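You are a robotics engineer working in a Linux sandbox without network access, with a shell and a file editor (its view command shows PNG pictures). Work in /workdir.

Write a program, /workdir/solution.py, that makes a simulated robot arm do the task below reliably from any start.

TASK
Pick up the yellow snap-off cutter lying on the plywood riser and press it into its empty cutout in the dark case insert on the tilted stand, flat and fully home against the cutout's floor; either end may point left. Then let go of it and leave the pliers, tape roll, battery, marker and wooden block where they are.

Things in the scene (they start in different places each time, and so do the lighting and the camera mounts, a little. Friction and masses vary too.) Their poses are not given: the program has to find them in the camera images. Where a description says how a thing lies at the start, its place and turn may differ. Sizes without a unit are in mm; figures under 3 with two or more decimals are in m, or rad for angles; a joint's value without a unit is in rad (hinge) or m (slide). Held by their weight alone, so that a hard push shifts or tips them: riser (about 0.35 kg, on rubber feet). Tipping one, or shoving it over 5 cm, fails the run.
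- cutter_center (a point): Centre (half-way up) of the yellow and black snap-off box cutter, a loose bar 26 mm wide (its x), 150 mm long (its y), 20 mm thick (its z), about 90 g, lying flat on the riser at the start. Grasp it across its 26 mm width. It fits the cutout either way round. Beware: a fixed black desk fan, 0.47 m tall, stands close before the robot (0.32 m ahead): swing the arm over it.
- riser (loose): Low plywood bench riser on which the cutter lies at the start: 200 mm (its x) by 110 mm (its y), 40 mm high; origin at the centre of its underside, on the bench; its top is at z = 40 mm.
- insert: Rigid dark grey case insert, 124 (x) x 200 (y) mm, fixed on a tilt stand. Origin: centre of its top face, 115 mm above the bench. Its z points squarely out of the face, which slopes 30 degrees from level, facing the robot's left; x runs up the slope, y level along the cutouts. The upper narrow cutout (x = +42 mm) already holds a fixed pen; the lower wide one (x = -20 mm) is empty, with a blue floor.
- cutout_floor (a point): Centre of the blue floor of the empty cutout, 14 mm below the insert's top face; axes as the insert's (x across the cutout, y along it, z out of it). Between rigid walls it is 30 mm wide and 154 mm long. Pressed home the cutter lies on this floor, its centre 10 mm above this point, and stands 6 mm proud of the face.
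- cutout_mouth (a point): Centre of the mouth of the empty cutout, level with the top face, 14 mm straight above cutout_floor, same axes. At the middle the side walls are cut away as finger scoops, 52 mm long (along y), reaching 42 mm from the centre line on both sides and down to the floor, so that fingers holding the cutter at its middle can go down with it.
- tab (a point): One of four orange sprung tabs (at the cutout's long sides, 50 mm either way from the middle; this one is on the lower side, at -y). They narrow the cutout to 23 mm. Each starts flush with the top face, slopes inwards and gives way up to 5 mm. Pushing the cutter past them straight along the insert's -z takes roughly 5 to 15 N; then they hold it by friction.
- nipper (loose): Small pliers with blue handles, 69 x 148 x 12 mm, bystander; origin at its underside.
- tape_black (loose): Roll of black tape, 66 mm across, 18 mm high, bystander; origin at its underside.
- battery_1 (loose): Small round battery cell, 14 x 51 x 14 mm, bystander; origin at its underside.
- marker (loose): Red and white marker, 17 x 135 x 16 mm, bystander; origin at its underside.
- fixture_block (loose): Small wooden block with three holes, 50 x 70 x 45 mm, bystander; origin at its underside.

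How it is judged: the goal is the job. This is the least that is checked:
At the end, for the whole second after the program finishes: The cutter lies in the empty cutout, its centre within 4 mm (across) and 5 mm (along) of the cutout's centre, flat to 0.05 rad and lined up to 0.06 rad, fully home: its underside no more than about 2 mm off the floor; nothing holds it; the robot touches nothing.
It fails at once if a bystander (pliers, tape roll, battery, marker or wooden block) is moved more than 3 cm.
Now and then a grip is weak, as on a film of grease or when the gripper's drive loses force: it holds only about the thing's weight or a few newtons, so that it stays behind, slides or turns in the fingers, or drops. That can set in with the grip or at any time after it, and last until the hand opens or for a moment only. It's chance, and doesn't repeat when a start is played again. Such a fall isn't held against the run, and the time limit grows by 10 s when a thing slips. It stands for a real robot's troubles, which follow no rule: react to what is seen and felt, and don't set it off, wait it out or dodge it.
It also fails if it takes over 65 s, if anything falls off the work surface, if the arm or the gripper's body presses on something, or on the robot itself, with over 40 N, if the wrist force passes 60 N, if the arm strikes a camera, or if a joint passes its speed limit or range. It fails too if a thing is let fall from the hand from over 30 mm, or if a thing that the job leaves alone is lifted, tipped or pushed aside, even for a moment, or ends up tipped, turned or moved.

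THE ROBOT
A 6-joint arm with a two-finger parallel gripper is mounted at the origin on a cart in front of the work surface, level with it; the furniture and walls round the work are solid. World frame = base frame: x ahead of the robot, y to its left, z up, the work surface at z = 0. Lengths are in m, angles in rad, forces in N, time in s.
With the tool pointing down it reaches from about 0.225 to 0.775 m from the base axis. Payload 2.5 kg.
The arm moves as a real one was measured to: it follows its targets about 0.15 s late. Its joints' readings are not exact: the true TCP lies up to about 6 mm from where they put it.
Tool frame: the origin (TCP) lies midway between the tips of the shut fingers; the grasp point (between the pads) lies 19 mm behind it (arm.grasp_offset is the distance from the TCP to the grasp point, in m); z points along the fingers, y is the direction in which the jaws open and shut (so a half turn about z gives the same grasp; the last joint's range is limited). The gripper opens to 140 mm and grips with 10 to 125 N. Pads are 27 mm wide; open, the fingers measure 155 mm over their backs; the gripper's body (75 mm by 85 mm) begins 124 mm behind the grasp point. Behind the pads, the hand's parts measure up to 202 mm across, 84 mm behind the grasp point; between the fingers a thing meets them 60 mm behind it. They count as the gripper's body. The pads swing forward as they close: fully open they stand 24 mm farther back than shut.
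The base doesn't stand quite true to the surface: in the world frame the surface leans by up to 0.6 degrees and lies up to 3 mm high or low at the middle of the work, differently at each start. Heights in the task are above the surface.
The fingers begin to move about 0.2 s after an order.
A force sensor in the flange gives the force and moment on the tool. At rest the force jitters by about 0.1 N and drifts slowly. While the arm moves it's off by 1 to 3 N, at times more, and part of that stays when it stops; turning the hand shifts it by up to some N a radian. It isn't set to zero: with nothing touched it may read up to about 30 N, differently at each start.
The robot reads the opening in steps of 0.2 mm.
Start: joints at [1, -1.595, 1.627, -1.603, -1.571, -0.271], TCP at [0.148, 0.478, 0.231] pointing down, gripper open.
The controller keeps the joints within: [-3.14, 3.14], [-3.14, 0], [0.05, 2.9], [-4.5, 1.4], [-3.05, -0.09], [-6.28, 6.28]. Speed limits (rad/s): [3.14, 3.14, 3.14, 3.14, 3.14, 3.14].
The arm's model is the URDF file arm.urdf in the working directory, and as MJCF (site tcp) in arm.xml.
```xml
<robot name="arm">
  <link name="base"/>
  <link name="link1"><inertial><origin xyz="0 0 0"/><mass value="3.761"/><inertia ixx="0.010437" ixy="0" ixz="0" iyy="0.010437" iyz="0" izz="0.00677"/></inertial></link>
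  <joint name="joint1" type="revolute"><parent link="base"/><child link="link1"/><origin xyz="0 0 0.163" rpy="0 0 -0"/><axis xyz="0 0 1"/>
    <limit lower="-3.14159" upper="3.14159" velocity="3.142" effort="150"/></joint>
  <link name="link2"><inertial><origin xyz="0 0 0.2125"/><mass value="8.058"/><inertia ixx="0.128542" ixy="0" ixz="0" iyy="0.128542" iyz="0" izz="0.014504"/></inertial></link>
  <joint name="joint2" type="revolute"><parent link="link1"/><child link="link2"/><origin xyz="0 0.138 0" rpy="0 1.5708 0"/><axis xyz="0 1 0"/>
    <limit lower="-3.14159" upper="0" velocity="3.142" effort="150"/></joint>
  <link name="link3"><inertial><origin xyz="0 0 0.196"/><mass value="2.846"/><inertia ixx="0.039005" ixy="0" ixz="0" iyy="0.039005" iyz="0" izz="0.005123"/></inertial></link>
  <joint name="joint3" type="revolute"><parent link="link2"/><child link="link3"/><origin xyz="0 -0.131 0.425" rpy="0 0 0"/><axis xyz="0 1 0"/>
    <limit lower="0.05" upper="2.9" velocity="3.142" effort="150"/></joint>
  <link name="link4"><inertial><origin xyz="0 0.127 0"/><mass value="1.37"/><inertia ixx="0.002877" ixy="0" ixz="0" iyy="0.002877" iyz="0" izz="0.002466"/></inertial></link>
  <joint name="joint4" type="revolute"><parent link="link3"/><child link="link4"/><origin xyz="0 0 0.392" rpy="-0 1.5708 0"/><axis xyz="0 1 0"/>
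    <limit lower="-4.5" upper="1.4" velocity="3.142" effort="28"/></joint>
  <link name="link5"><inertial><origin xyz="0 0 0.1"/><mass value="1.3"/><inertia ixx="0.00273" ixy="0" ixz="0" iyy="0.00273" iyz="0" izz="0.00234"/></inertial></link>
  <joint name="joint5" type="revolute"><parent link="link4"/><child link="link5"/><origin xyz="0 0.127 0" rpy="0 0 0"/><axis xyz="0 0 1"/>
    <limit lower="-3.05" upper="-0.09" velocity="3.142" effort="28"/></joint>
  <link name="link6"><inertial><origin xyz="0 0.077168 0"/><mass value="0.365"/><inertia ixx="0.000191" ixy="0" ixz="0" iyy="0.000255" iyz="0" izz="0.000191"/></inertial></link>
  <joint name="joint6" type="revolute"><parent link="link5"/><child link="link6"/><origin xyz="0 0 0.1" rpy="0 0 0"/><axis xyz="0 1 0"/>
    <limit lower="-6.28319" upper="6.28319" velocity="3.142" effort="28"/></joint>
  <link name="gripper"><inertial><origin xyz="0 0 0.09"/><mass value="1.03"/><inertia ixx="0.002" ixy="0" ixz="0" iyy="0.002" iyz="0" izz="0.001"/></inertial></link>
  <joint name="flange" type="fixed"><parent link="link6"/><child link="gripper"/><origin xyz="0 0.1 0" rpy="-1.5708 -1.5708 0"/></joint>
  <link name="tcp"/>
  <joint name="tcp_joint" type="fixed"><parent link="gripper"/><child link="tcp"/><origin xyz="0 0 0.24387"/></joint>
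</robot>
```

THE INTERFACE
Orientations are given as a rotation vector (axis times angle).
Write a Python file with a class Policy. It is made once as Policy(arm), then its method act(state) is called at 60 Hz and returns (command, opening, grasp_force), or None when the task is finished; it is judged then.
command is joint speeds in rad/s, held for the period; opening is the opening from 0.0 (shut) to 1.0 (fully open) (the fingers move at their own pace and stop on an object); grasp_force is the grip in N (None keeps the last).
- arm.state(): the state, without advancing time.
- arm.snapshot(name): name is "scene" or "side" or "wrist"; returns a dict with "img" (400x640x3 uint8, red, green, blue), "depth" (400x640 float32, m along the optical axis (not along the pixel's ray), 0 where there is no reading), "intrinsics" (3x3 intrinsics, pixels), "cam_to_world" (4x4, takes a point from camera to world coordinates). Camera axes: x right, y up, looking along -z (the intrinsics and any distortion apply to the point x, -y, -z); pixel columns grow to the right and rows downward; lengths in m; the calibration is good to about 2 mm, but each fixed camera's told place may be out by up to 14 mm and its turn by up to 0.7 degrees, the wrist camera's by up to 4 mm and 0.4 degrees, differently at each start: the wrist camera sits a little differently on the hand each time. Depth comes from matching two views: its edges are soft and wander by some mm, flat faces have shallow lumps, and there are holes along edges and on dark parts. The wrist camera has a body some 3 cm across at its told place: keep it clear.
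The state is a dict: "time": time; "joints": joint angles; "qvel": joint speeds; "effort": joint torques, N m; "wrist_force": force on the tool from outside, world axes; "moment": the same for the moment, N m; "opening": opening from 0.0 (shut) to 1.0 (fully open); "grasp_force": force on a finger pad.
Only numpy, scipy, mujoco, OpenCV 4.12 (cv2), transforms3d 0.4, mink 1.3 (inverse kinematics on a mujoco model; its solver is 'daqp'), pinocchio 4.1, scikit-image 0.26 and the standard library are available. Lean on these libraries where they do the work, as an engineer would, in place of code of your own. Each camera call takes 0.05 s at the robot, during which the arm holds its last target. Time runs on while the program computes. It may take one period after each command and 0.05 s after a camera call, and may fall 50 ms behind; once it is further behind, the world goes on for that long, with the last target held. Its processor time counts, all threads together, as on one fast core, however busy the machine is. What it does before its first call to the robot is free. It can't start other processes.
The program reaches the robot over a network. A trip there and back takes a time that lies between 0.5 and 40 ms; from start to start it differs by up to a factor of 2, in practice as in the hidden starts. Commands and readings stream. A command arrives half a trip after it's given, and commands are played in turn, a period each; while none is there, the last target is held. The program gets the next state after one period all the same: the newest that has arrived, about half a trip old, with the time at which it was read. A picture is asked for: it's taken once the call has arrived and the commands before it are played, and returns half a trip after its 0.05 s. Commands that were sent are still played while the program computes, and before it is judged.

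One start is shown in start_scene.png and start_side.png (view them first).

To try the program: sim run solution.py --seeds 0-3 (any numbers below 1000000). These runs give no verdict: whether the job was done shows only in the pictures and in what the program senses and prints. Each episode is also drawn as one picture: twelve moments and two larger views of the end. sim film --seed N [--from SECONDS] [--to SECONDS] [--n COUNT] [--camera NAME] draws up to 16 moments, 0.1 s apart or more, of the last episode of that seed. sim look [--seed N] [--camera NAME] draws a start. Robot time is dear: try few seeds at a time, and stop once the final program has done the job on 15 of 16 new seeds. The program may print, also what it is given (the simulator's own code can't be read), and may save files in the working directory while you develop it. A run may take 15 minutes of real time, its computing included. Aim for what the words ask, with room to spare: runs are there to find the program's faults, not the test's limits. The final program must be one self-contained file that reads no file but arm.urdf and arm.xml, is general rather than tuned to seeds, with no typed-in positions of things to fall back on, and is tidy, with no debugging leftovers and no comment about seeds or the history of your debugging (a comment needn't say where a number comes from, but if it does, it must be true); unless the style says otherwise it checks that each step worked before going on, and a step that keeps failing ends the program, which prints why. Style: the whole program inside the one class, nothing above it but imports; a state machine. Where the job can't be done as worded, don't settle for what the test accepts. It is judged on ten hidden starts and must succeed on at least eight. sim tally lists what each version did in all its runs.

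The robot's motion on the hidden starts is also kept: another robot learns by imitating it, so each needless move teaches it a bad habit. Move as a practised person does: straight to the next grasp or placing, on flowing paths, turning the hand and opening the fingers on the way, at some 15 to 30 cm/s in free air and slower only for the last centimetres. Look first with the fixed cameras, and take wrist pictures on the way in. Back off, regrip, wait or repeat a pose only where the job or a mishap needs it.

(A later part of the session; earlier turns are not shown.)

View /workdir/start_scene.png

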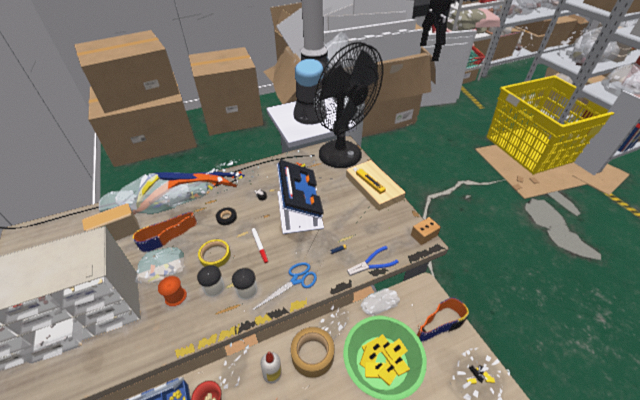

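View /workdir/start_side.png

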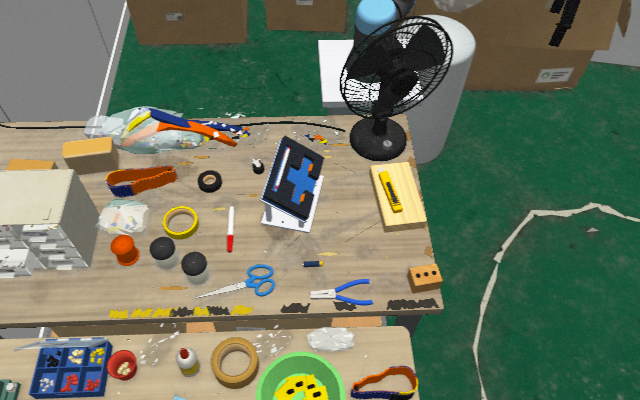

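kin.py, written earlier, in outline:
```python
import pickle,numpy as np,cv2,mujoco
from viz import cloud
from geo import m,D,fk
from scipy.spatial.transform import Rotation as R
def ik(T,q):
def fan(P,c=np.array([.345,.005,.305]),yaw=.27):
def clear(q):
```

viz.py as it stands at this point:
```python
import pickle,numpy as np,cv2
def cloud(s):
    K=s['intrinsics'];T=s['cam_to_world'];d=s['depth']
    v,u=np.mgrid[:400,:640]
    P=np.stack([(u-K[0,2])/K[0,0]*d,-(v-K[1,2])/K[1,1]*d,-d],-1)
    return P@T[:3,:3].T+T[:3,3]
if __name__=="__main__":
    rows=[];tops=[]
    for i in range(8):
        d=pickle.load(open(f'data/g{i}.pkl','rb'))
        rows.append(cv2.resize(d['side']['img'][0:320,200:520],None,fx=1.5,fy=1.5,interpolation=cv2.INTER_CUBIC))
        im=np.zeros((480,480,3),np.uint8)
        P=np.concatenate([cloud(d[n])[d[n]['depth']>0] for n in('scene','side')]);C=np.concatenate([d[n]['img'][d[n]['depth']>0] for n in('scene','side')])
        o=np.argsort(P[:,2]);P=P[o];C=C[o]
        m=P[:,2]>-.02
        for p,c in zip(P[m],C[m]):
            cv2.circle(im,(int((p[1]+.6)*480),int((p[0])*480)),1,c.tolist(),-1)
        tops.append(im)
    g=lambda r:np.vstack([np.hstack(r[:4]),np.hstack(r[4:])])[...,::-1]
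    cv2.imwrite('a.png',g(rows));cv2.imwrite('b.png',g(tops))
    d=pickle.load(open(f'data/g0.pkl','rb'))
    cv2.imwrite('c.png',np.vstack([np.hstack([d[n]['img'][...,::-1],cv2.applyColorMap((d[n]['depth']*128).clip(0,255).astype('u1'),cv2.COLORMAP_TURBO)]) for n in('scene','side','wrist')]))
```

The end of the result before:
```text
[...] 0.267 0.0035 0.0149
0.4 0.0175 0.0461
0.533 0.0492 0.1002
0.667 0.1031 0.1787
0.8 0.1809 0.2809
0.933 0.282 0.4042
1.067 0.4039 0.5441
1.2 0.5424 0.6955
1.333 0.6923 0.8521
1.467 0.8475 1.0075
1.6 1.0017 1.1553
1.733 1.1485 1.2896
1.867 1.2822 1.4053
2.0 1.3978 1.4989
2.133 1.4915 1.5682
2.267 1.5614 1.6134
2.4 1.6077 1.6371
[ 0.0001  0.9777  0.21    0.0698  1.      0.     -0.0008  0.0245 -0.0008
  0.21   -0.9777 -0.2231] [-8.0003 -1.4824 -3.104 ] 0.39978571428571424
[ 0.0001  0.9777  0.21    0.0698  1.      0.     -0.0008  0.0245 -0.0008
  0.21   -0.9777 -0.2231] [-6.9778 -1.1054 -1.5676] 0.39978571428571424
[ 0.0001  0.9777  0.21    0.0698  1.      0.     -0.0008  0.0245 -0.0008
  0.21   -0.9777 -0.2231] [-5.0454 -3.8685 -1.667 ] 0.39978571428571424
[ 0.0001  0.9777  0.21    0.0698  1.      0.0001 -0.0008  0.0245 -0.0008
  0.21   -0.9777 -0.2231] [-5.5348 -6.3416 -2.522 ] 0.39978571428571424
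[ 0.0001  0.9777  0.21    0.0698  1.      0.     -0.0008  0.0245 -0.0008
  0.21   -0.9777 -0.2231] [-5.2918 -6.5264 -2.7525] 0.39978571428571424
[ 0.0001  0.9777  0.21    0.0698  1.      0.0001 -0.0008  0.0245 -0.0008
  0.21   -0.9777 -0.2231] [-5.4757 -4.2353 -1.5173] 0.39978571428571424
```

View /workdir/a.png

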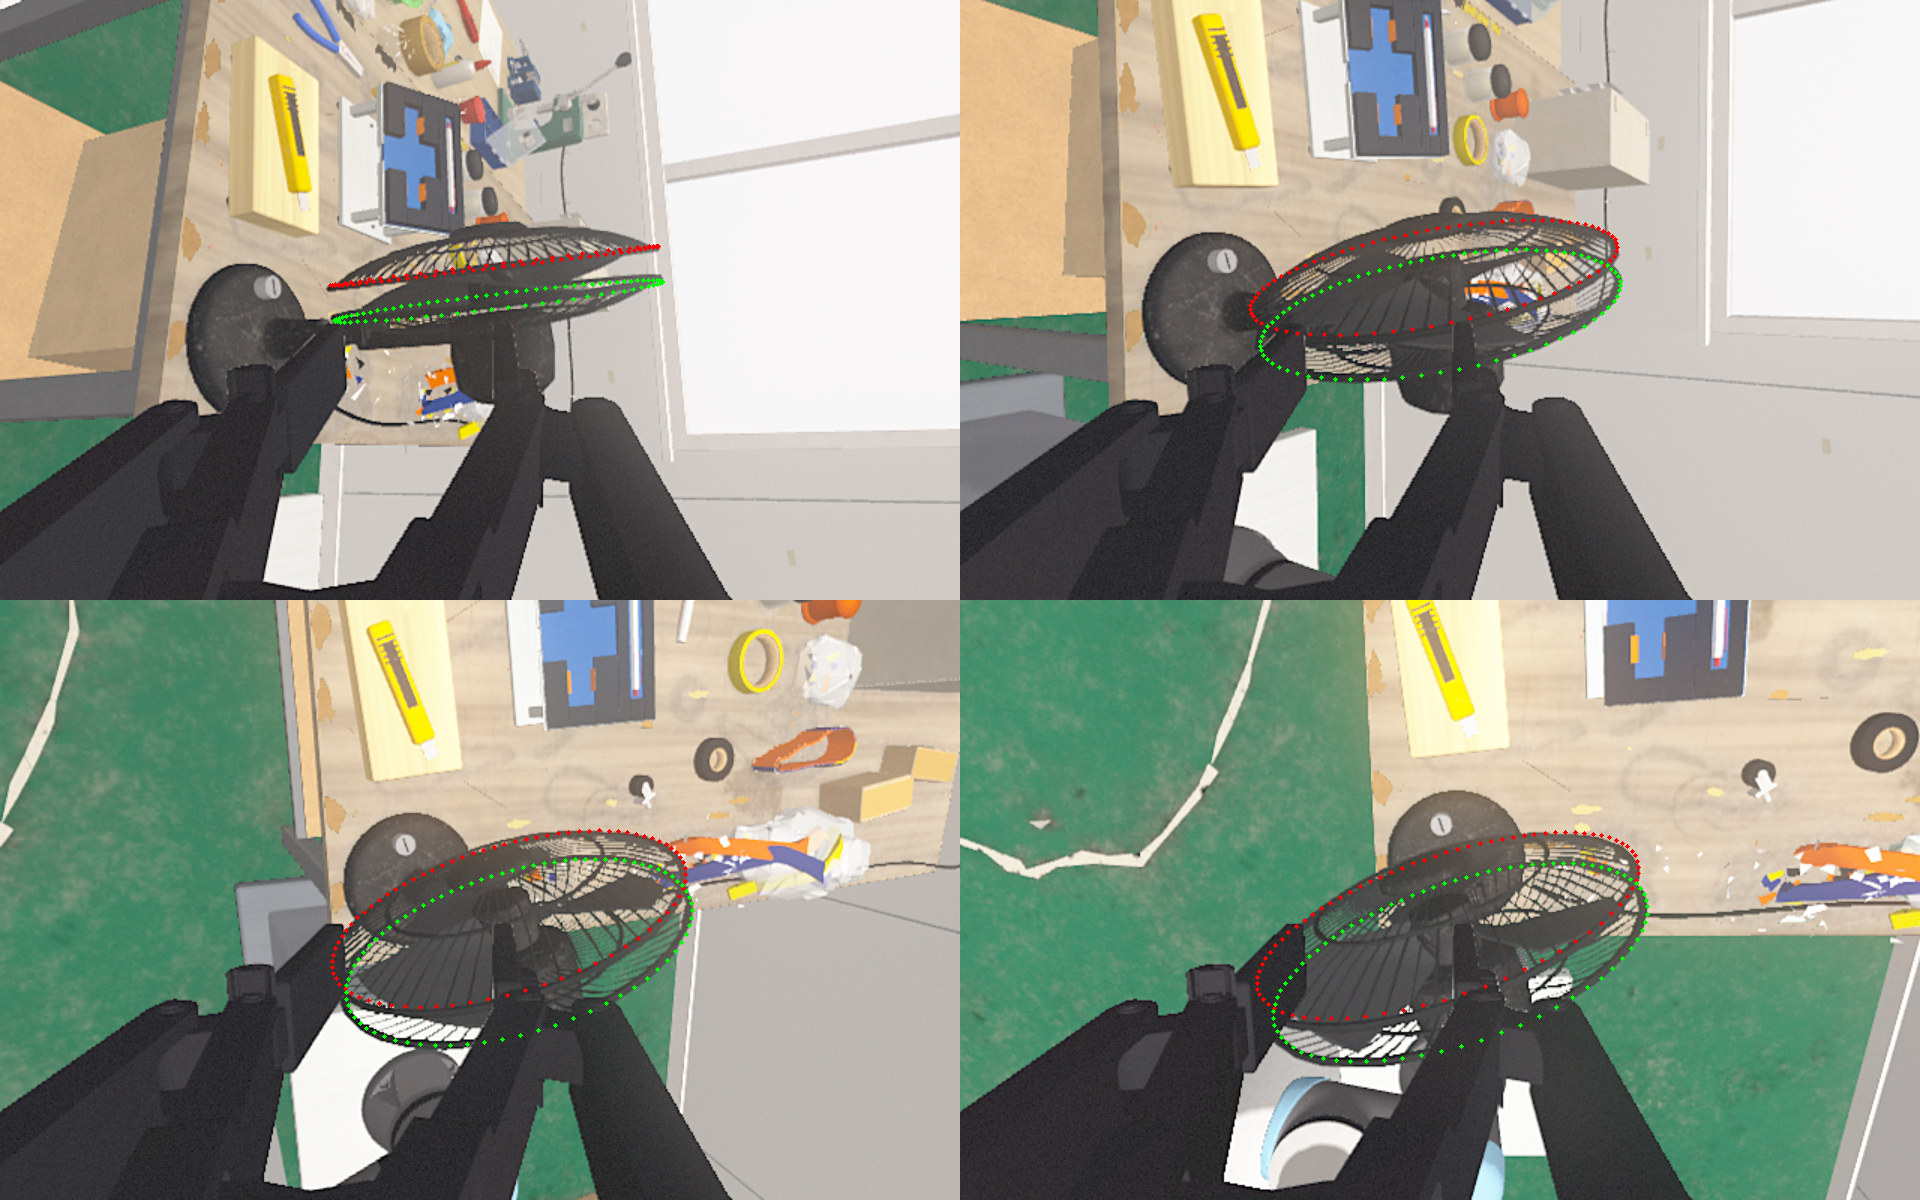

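```bash
cd /workdir; cat > kin2.py <<'E'
import kin
from kin import *
def fan(P,c=np.array([.35,0,.288]),yaw=.31):
    n=np.array([np.cos(yaw),np.sin(yaw),0]);d=P-c;a=d@n;r=np.linalg.norm(d-a[:,None]*n,axis=1)
    cyl=lambda h,Rr,o:np.hypot(np.maximum(abs(a-o)-h,0),np.maximum(r-Rr,0))
    return np.minimum(np.minimum(cyl(.02,.149,0),cyl(.045,.1,0)),cyl(.085,.05,-.025))
kin.fan=fan
kin.caps[:5]=[(2,(0,0,0),(0,0,.4),.05),(3,(0,0,0),(0,0,.392),.038),(4,(0,-.02,0),(0,.12,0),.04),(5,(0,0,-.01),(0,0,.11),.04),(6,(0,-.02,0),(0,.1,0),.04)]
kin.caps.append((3,(0,.02,0),(0,.14,0),.055))
q0=np.array([-.3,-1.4,1.8,-2,-1.57,-.3])
for i in range(8):
    d=pickle.load(open(f'data/g{i}.pkl','rb'))
    a,b=coarse(d['side']);a[0]-=.012;print(i,a,b)
    for nm,p,roll in(('cut',a,0),('ins',b,np.pi/6)):
        o=[]
        for pitch in(-10,0,5,10,15,20,25,30,35):
            T=np.eye(4);T[:3,:3]=(R.from_euler('z',p[3])*R.from_euler('x',-roll)*R.from_euler('y',np.radians(pitch))*R.from_euler('x',np.pi)).as_matrix();T[:3,3]=[p[0],p[1],.048 if roll==0 else .1]
            c=clear(ik(T,q0));o.append(f'{c.min()*1000:4.0f}({c.argmin()})')
        print('   ',nm,*o)
E
python kin2.py
```

View /workdir/pics/film_9_1.png

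```text
0 [ 0.6024 -0.0205  0.0598 -0.1488] [ 0.5883 -0.2628  0.0957 -0.2838]
    cut  -38(1)   -8(1)    4(1)   13(1)   17(1)   17(1)   11(1)  -15(0)  -47(8)
    ins    1(1)   26(1)   34(1)   39(1)   28(0)    2(0)  -31(0)  -55(8)  -55(8)
1 [ 0.5756 -0.0372  0.0462  0.2091] [ 0.4573 -0.1884  0.0848 -0.1033]
    cut  -40(2)   -8(1)    0(1)    6(1)   10(1)   11(1)    8(1)    0(1)  -12(1)
    ins  -42(5)  -40(2)  -40(2)  -29(2)   -3(1)    8(1)   17(1)   22(1)   25(1)
2 [ 0.5486  0.0194  0.0392 -0.0251] [ 0.5146 -0.1882  0.0745 -0.2351]
    cut  -40(2)  -38(1)  -22(1)   -9(1)    0(1)    6(1)    7(1)    3(1)   -5(1)
    ins  -40(2)  -18(1)   -2(1)   12(1)   22(1)   28(1)   31(1)   28(1)    2(0)
3 [0.5376 0.0056 0.0536 0.3773] [ 0.6002 -0.1875  0.0945  0.0467]
    cut  -40(2)  -35(1)  -24(1)  -15(1)   -8(1)   -4(1)   -2(1)   -4(1)  -10(1)
    ins  -39(2)  -19(1)   -7(1)    4(1)   11(1)   14(1)   12(1)   -1(0)  -34(8)
4 [ 0.5273 -0.0382  0.0617 -0.3877] [ 0.5774 -0.2291  0.1004 -0.2523]
    cut  -40(2)  -39(2)  -10(2)   10(1)   21(1)   28(1)   31(1)   31(1)   21(0)
    ins  -19(1)   12(1)   23(1)   31(1)   34(1)   22(0)   -6(0)  -40(0)  -55(8)
5 [ 0.494  -0.0671  0.0543 -0.3101] [ 0.5818 -0.2538  0.0912 -0.1372]
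    cut  -40(2)  -40(2)  -31(2)   -4(2)   25(2)   32(1)   36(1)   37(1)   35(1)
    ins  -23(2)   12(1)   23(1)   30(1)   34(1)   30(0)    3(0)  -29(0)  -55(8)
6 [ 0.5489 -0.0646  0.0505 -0.3747] [ 0.5413 -0.2099  0.0912 -0.1657]
    cut  -40(2)  -16(2)   12(1)   23(1)   32(1)   36(1)   37(1)   25(0)   -1(0)
    ins  -40(2)  -10(1)    5(1)   16(1)   25(1)   29(1)   29(1)   13(0)  -17(0)
7 [ 0.5783 -0.0381  0.0575 -0.0544] [ 0.4497 -0.2084  0.0952 -0.2238]
    cut  -40(2)   -7(1)    5(1)   13(1)   19(1)   20(1)   17(1)    6(0)  -23(0)
    ins  -40(2)  -40(2)  -39(2)  -13(2)   15(1)   25(1)   32(1)   37(1)   38(1)
```

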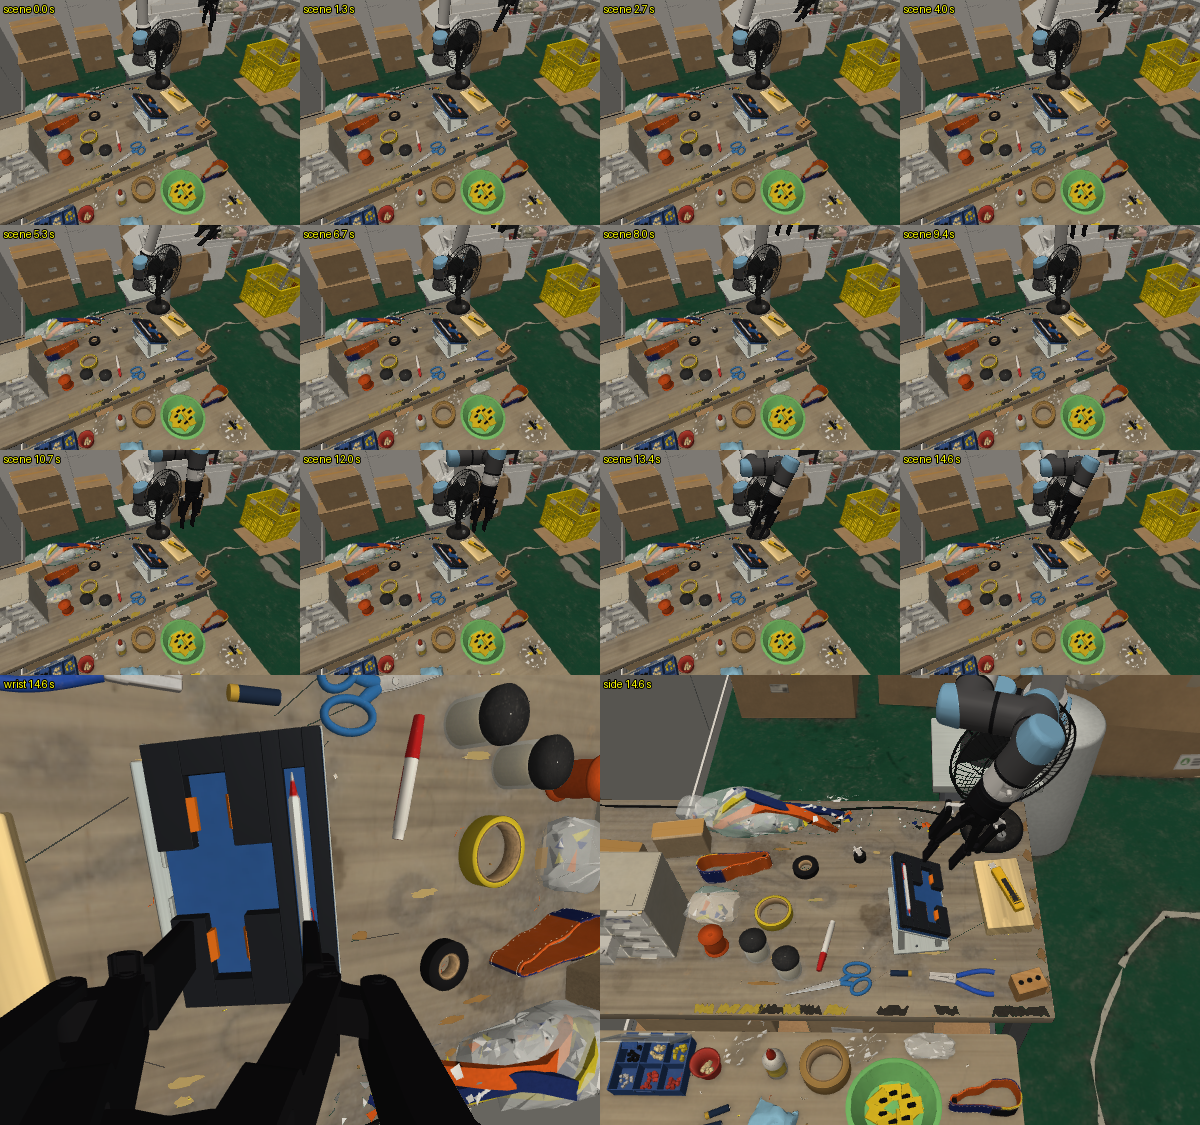

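```bash
cd /workdir; cat > z.py <<'E'
import pickle,numpy as np,cv2
from viz import cloud
o,l=pickle.load(open('data/survey.pkl','rb'))
def crop(i,x0,y0,w,h,f):
    s=o[i][0];a=cv2.resize(s['img'][y0:y0+h,x0:x0+w,::-1],None,fx=f,fy=f,interpolation=cv2.INTER_CUBIC)
    return a
A=np.hstack([crop(0,160,35,70,120,7),crop(1,140,0,80,120,7),crop(2,230,0,80,120,7),crop(4,245,185,80,120,7)])
s=o[4][0];P=cloud(s);z=((P[...,2]-.0)/.075*255).clip(0,255).astype('u1');z[s['depth']==0]=0
Z=cv2.resize(cv2.applyColorMap(z,cv2.COLORMAP_TURBO),None,fx=1.6,fy=1.6)
B=np.zeros((640,A.shape[1],3),'u1');B[:,:1024]=Z
s=o[5][0];P=cloud(s);h=cv2.cvtColor(s['img'],cv2.COLOR_RGB2HSV)
m=np.zeros((400,640),'u1');cv2.fillPoly(m,[np.array([(190,62),(340,45),(355,200),(215,200)])],1);m=(m>0)&(h[...,2]<80)&(s['depth']>0)
Q=P[m];c=Q.mean(0);n=np.linalg.svd(Q-c,full_matrices=False)[2][2];n*=np.sign(n[2]);print(c,n,np.degrees(np.arccos(n[2])))
z=(((P-c)@n+.02)/.03*255).clip(0,255).astype('u1');z[s['depth']==0]=0
B[:,1024:2048]=cv2.resize(cv2.applyColorMap(z,cv2.COLORMAP_TURBO),None,fx=1.6,fy=1.6)
cv2.imwrite('a.png',np.vstack([A,B]))
s=o[4][0];P=cloud(s)
for v,u in[(200,320),(180,300),(300,270),(230,275),(250,292),(100,300),(260,300),(200,500),(150,550),(150,481)]:print(v,u,P[v-1:v+2,u-1:u+2].mean((0,1)).round(4),s['img'][v,u],cv2.cvtColor(s['img'],cv2.COLOR_RGB2HSV)[v,u])
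E
python z.py
```

View /workdir/a.png

```text
[ 0.65903407 -0.20195694  0.12250026] [-0.0535548   0.50608928  0.86081678] 30.591585338908725
200 320 [ 0.6016 -0.0216  0.0427] [252 242 168] [ 26  85 252]
180 300 [ 0.6227 -0.0009  0.0425] [250 236 161] [ 25  91 250]
300 270 [0.4936 0.0324 0.0425] [253 243 172] [ 26  82 253]
230 275 [0.5745 0.0246 0.0625] [87 80 79] [ 4 23 87]
250 292 [0.5536 0.0078 0.0622] [80 66 57] [12 73 80]
100 300 [ 0.7082 -0.0017  0.0022] [194 167 131] [ 17  83 194]
260 300 [ 5.429e-01 -1.000e-04  6.190e-02] [129  86  30] [ 17 196 129]
200 500 [ 0.6076 -0.1882  0.0968] [ 54 105 185] [108 181 185]
150 550 [ 0.6548 -0.2122  0.13  ] [36 39 44] [109  46  44]
150 481 [ 0.6544 -0.1667  0.0984] [253 141  18] [ 16 237 253]
```

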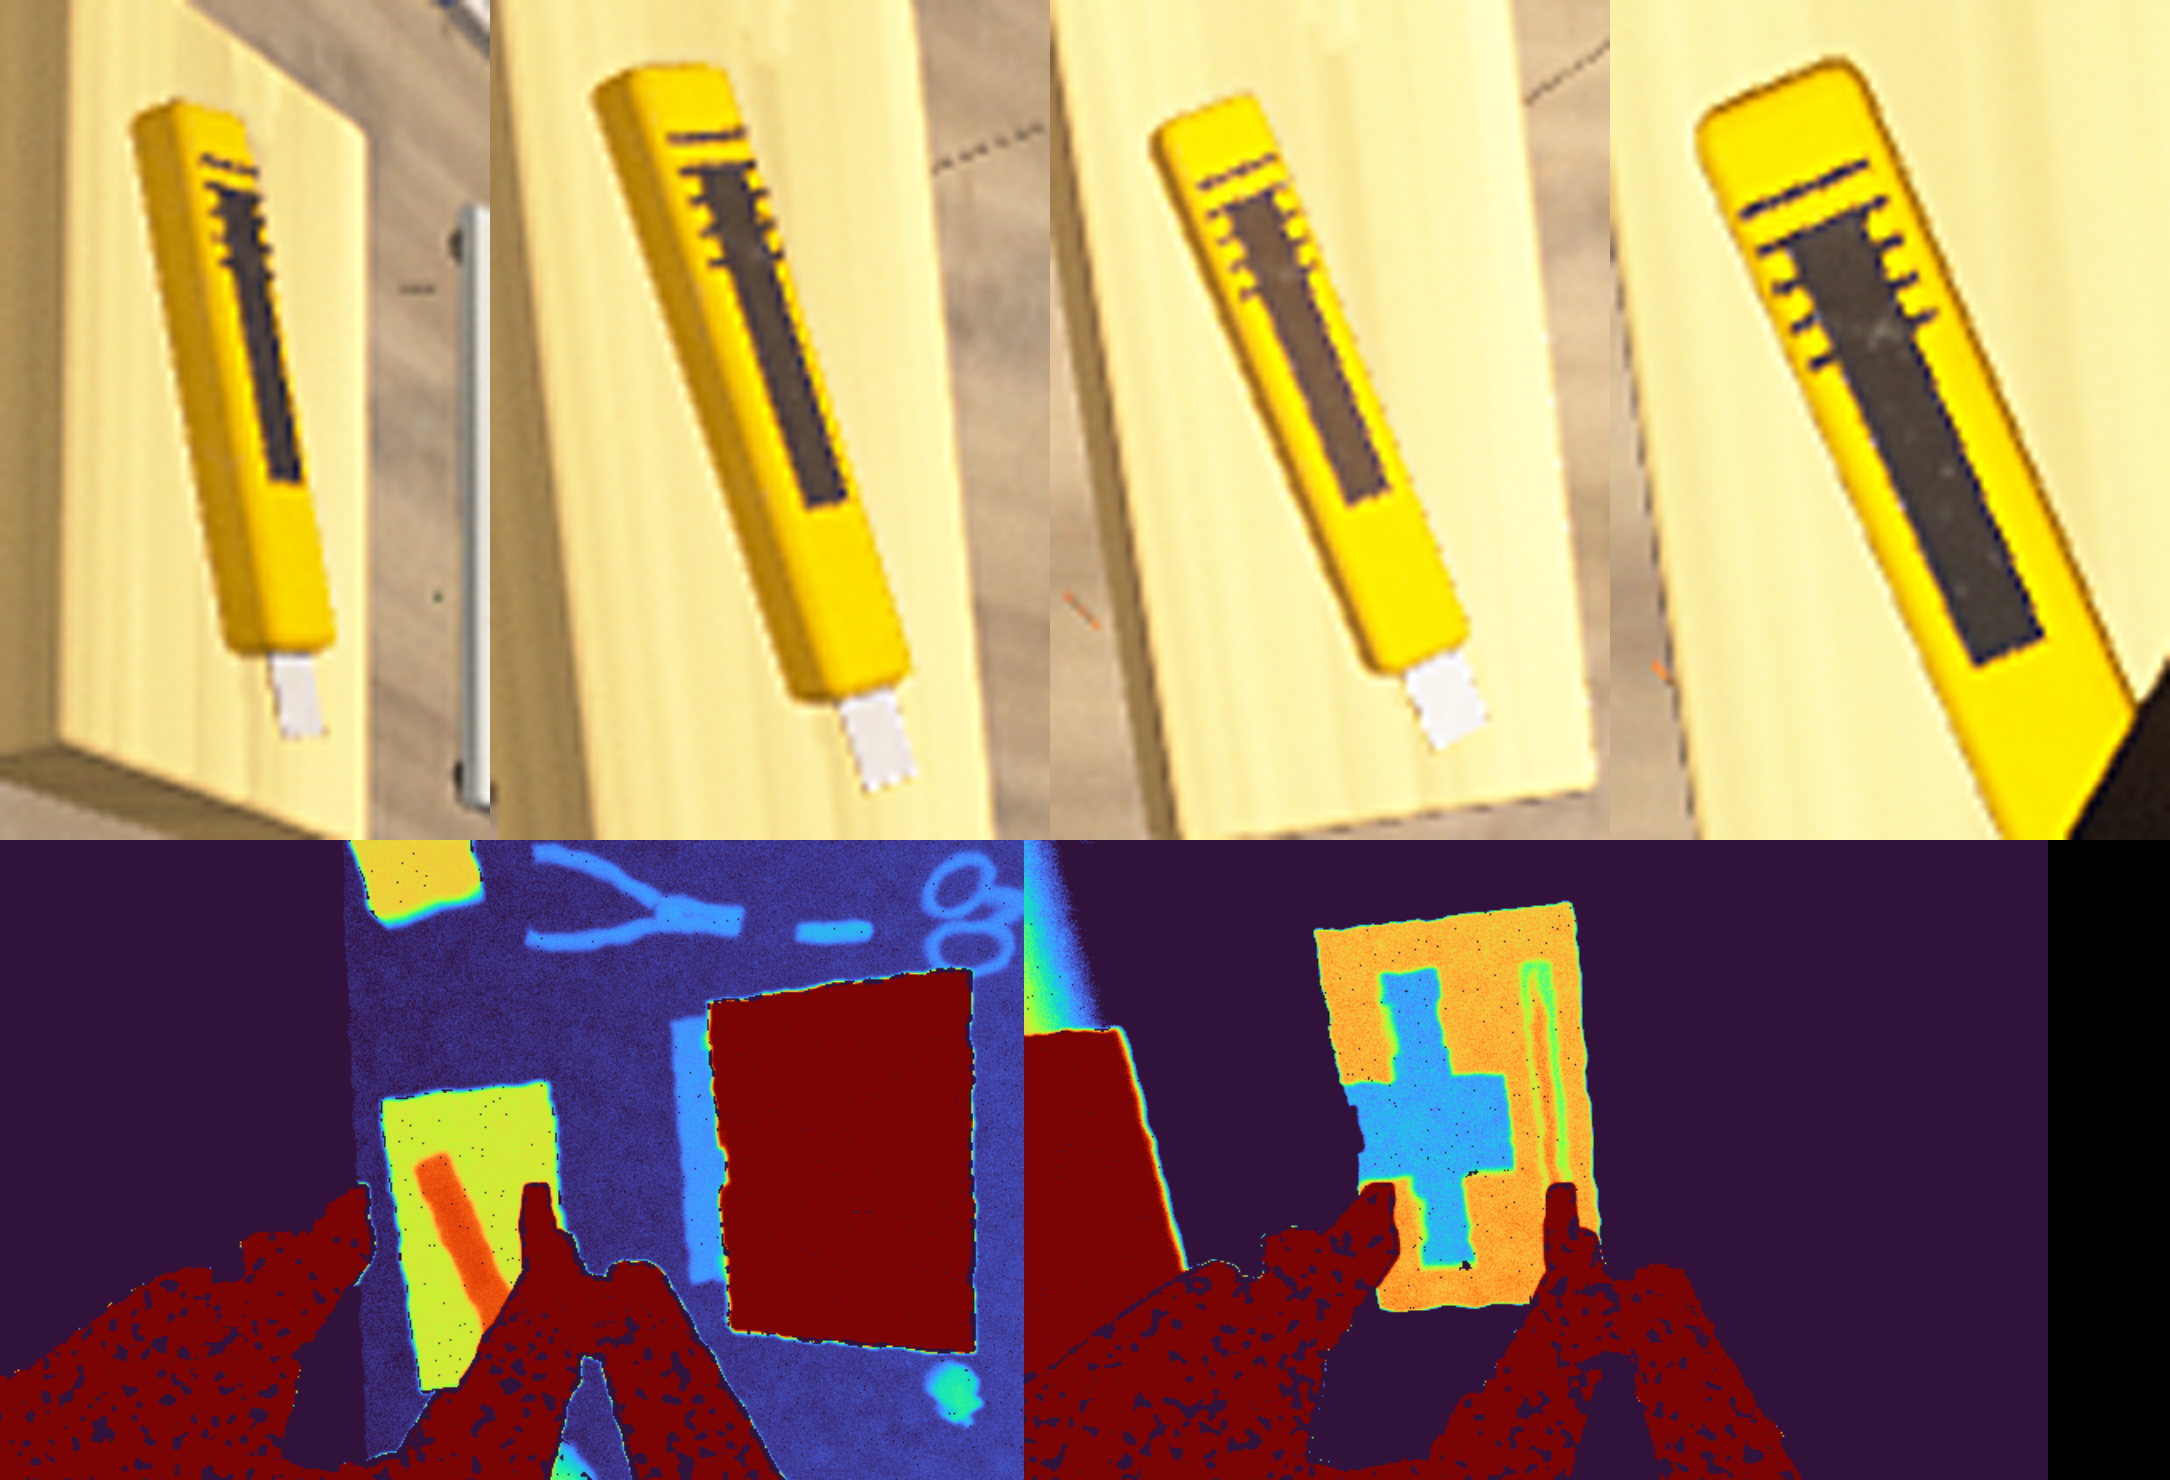

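```bash
cd /workdir; cat > z.py <<'E'
import pickle,numpy as np,cv2
from viz import cloud
def proj(s,P):
    T=s['cam_to_world'];K=s['intrinsics'];c=(P-T[:3,3])@T[:3,:3]
    return np.stack([K[0,2]+K[0,0]*c[...,0]/-c[...,2],K[1,2]+K[1,1]*c[...,1]/c[...,2]],-1)
o,l=pickle.load(open('data/survey.pkl','rb'))
def rect(s,c,x,y,w,h,f=5):
    v,u=np.mgrid[:h*f,:w*f];P=c+((u/f-w/2)[...,None]*x+(h/2-v/f)[...,None]*y)/1000
    im=cv2.remap(s['img'][...,::-1].copy(),proj(s,P).astype('f4'),None,cv2.INTER_CUBIC)
    for k in range(0,h,10):im[k*f,::4]=(0,255,0)
    for k in range(0,w,10):im[::4,k*f]=(0,255,0)
    return im
I=[]
s=o[2][0];P=cloud(s);h=cv2.cvtColor(s['img'],cv2.COLOR_RGB2HSV)
m=np.zeros((400,640),bool);m[:120,230:310]=1;Q=P[m&(P[...,2]>.053)&(s['depth']>0)];c=Q.mean(0);y=np.linalg.svd(Q-c,full_matrices=False)[2][0];y[2]=0;y*=np.sign(y[0]);c[2]=.0622;print(c,y)
for i in(1,2,3,4):I.append(rect(o[i][0],c,np.cross(y,[0,0,1]),y,60,220))
s=o[5][0];P=cloud(s);h=cv2.cvtColor(s['img'],cv2.COLOR_RGB2HSV)
m=np.zeros((400,640),'u1');cv2.fillPoly(m,[np.array([(190,62),(340,45),(355,200),(215,200)])],1);m=(m>0)&(h[...,2]<80)&(s['depth']>0)
Q=P[m]
for t in(1,.003,.001,.001):
    c=Q.mean(0);n=np.linalg.svd(Q-c,full_matrices=False)[2][2];n*=np.sign(n[2]);Q=Q[abs((Q-c)@n)<t]
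y=np.cross([0,0,1],n);y/=np.linalg.norm(y);y*=np.sign(y[0]);x=np.cross(y,n);c=c-.048*y-.003*x;print(c,n)
I.append(rect(s,c,x,y,140,220))
cv2.imwrite('a.png',np.hstack(I))
E
python z.py
```

View /workdir/a.png

```text
[0.54911287 0.01455463 0.0622    ] [ 0.91740827  0.39794541 -0.        ]
[ 0.61214311 -0.20365076  0.12111856] [-0.04882826  0.5035265   0.8625989 ]
```

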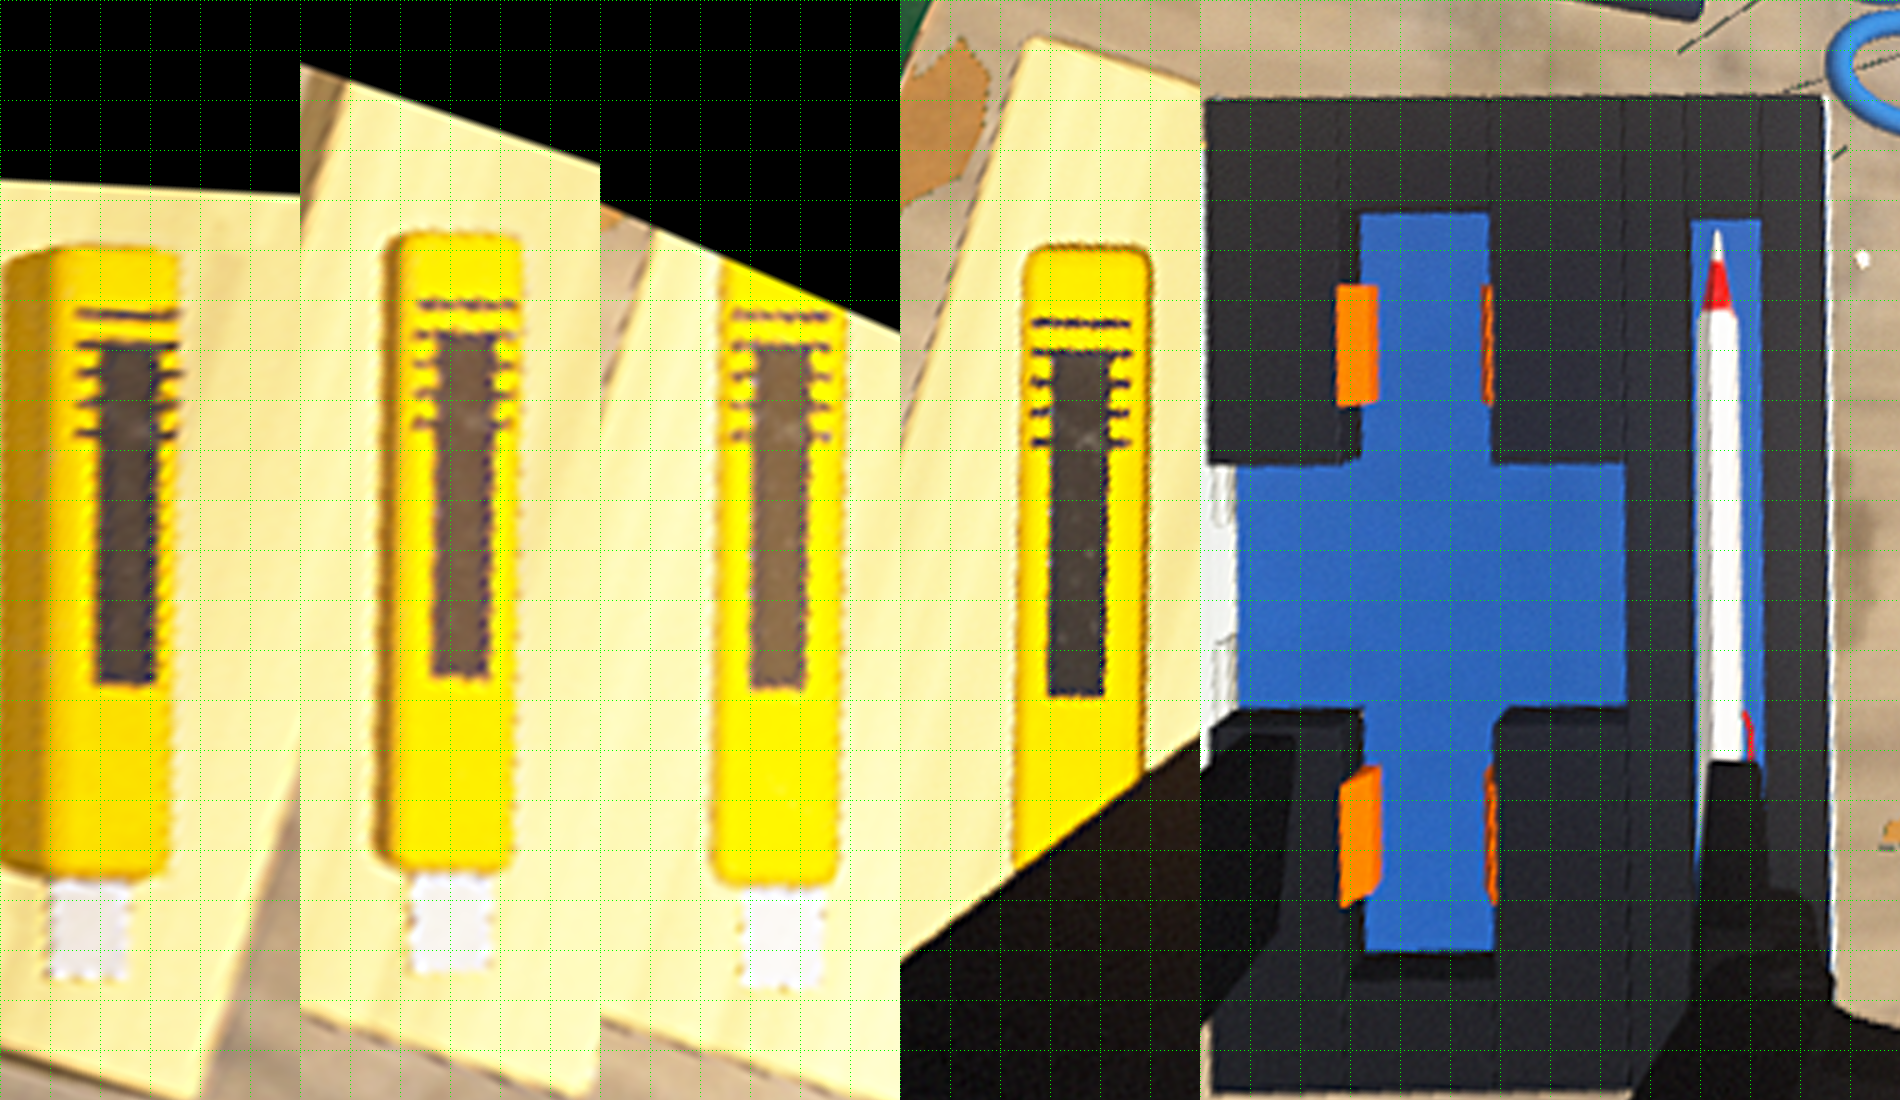

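```bash
cd /workdir; cat >> kin2.py <<'E'
print()
for p in([.5376,.0056,0,.377],[.5486,.0194,0,-.025],[.5756,-.037,0,.21],[.50,.02,0,.4],[.62,.02,0,.4]):
  print(p)
  for roll,dy in((0,0),(5,0),(10,0),(15,0),(0,10),(0,20)):
        o=[]
        for pitch in(10,15,20,25,30):
            T=np.eye(4);T[:3,:3]=(R.from_euler('z',p[3]-np.radians(dy))*R.from_euler('x',np.radians(roll))*R.from_euler('y',np.radians(pitch))*R.from_euler('x',np.pi)).as_matrix();T[:3,3]=[p[0],p[1],.05]
            c=clear(ik(T,q0));o.append(f'{c.min()*1000:4.0f}({c.argmin()})')
        print('   ',roll,dy,*o)
E
python kin2.py | tail -36
python - <<'E'
import pickle,numpy as np,cv2
from viz import cloud
for i in range(8):
  d=pickle.load(open(f'data/g{i}.pkl','rb'))
  for n in('side','scene'):
    s=d[n];P=cloud(s);m=(s['depth']>0)&(s['img'].max(-1)<80)&(P[...,2]>.17)&(P[...,2]<.47)&(np.hypot(P[...,0]-.32,P[...,1])<.2)
    Q=P[m]
    for _ in range(3):
        c=np.median(Q,0);v=np.linalg.svd((Q-c)[:,:2],full_matrices=False)[2];Q=Q[abs((Q-c)[:,:2]@v[1])<.05]
    a=(Q-c)[:,:2]@v[0];mid=c[:2]+v[0]*np.percentile(a,[2,98]).mean()
    t=P[(s['depth']>0)&(abs(P[...,2])<.03)&(abs(P[...,0]-.5)<.2)&(abs(P[...,1]+.2)<.25)]
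    print(n,len(Q),mid.round(3),c.round(3),np.arctan(v[1,1]/v[1,0]).round(2),np.median(t[:,2]).round(3),end='   ')
  print()
E
```

```text

[0.5376, 0.0056, 0, 0.377]
    0 0  -14(1)   -7(1)   -3(1)   -1(1)   -3(1)
    5 0   -3(1)    2(1)    4(1)    4(1)   -0(1)
    10 0    7(1)   10(1)   10(1)    8(1)    3(1)
    15 0   18(1)   18(1)   15(1)   11(1)    3(1)
    0 10  -11(1)   -3(1)    2(1)    3(1)   -0(1)
    0 20   -8(1)    0(1)    6(1)    7(1)    4(1)
[0.5486, 0.0194, 0, -0.025]
    0 0   -8(1)    2(1)    7(1)    8(1)    4(1)
    5 0    1(1)    9(1)   13(1)   13(1)    8(1)
    10 0    9(1)   15(1)   18(1)   17(1)   13(1)
    15 0   17(1)   22(1)   24(1)   22(1)   16(1)
    0 10   -5(1)    5(1)   11(1)   12(1)    9(1)
    0 20   -3(1)    7(1)   13(1)   16(1)   16(1)
[0.5756, -0.037, 0, 0.21]
    0 0    8(1)   11(1)   12(1)    9(1)    1(1)
    5 0   19(1)   21(1)   20(1)   14(1)    5(1)
    10 0   29(1)   29(1)   26(1)   18(1)   -0(0)
    15 0   37(1)   35(1)   30(1)   14(0)  -11(0)
    0 10   12(1)   16(1)   17(1)   14(1)    7(1)
    0 20   15(1)   21(1)   23(1)   20(1)    8(0)
[0.5, 0.02, 0, 0.4]
    0 0  -28(1)  -18(1)  -12(1)   -8(1)   -7(1)
    5 0  -17(1)  -10(1)   -5(1)   -3(1)   -3(1)
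    10 0   -6(1)   -2(1)    1(1)    2(1)    1(1)
    15 0    5(1)    7(1)    7(1)    6(1)    2(1)
    0 10  -25(1)  -15(1)   -8(1)   -4(1)   -3(1)
    0 20  -23(1)  -13(1)   -5(1)   -1(1)    0(1)
[0.62, 0.02, 0, 0.4]
    0 0    1(1)    2(1)   -0(1)   -8(1)  -21(1)
    5 0    7(1)    6(1)    1(1)   -9(1)  -27(8)
    10 0   14(1)   10(1)    3(1)  -10(1)  -40(8)
    15 0   18(1)   13(1)    3(1)  -21(8)  -54(8)
    0 10    3(1)    4(1)    1(1)   -8(1)  -25(8)
    0 20    5(1)    7(1)    4(1)   -5(1)  -30(8)
side 2996 [0.342 0.007] [0.342 0.009 0.339] 0.26 0.003   scene 1769 [ 0.362 -0.004] [ 0.362 -0.005  0.343] 0.22 0.021   
side 2966 [0.355 0.015] [0.357 0.009 0.315] 0.29 -0.006   scene 1665 [0.358 0.002] [ 0.359 -0.001  0.309] 0.26 -0.009   
side 2728 [0.359 0.015] [0.357 0.019 0.312] 0.25 -0.016   scene 1471 [0.356 0.008] [0.357 0.002 0.317] 0.25 -0.005   
side 3023 [0.356 0.008] [0.356 0.009 0.329] 0.26 0.002   scene 1612 [ 0.366 -0.001] [ 0.366 -0.004  0.316] 0.24 -0.007   
side 3376 [ 0.357 -0.006] [ 0.358 -0.006  0.336] 0.29 0.008   scene 1787 [ 0.351 -0.001] [ 0.352 -0.004  0.337] 0.25 0.013   
side 3083 [0.349 0.003] [ 0.35  -0.002  0.327] 0.29 -0.001   scene 1695 [ 0.366 -0.013] [ 0.367 -0.017  0.327] 0.26 0.009   
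side 2883 [0.366 0.019] [0.365 0.023 0.323] 0.26 -0.002   scene 1664 [ 0.364 -0.001] [ 0.365 -0.006  0.328] 0.25 0.005   
side 3393 [0.349 0.008] [0.35  0.005 0.328] 0.29 0.002   scene 1745 [0.356 0.009] [0.358 0.002 0.329] 0.23 0.005
```

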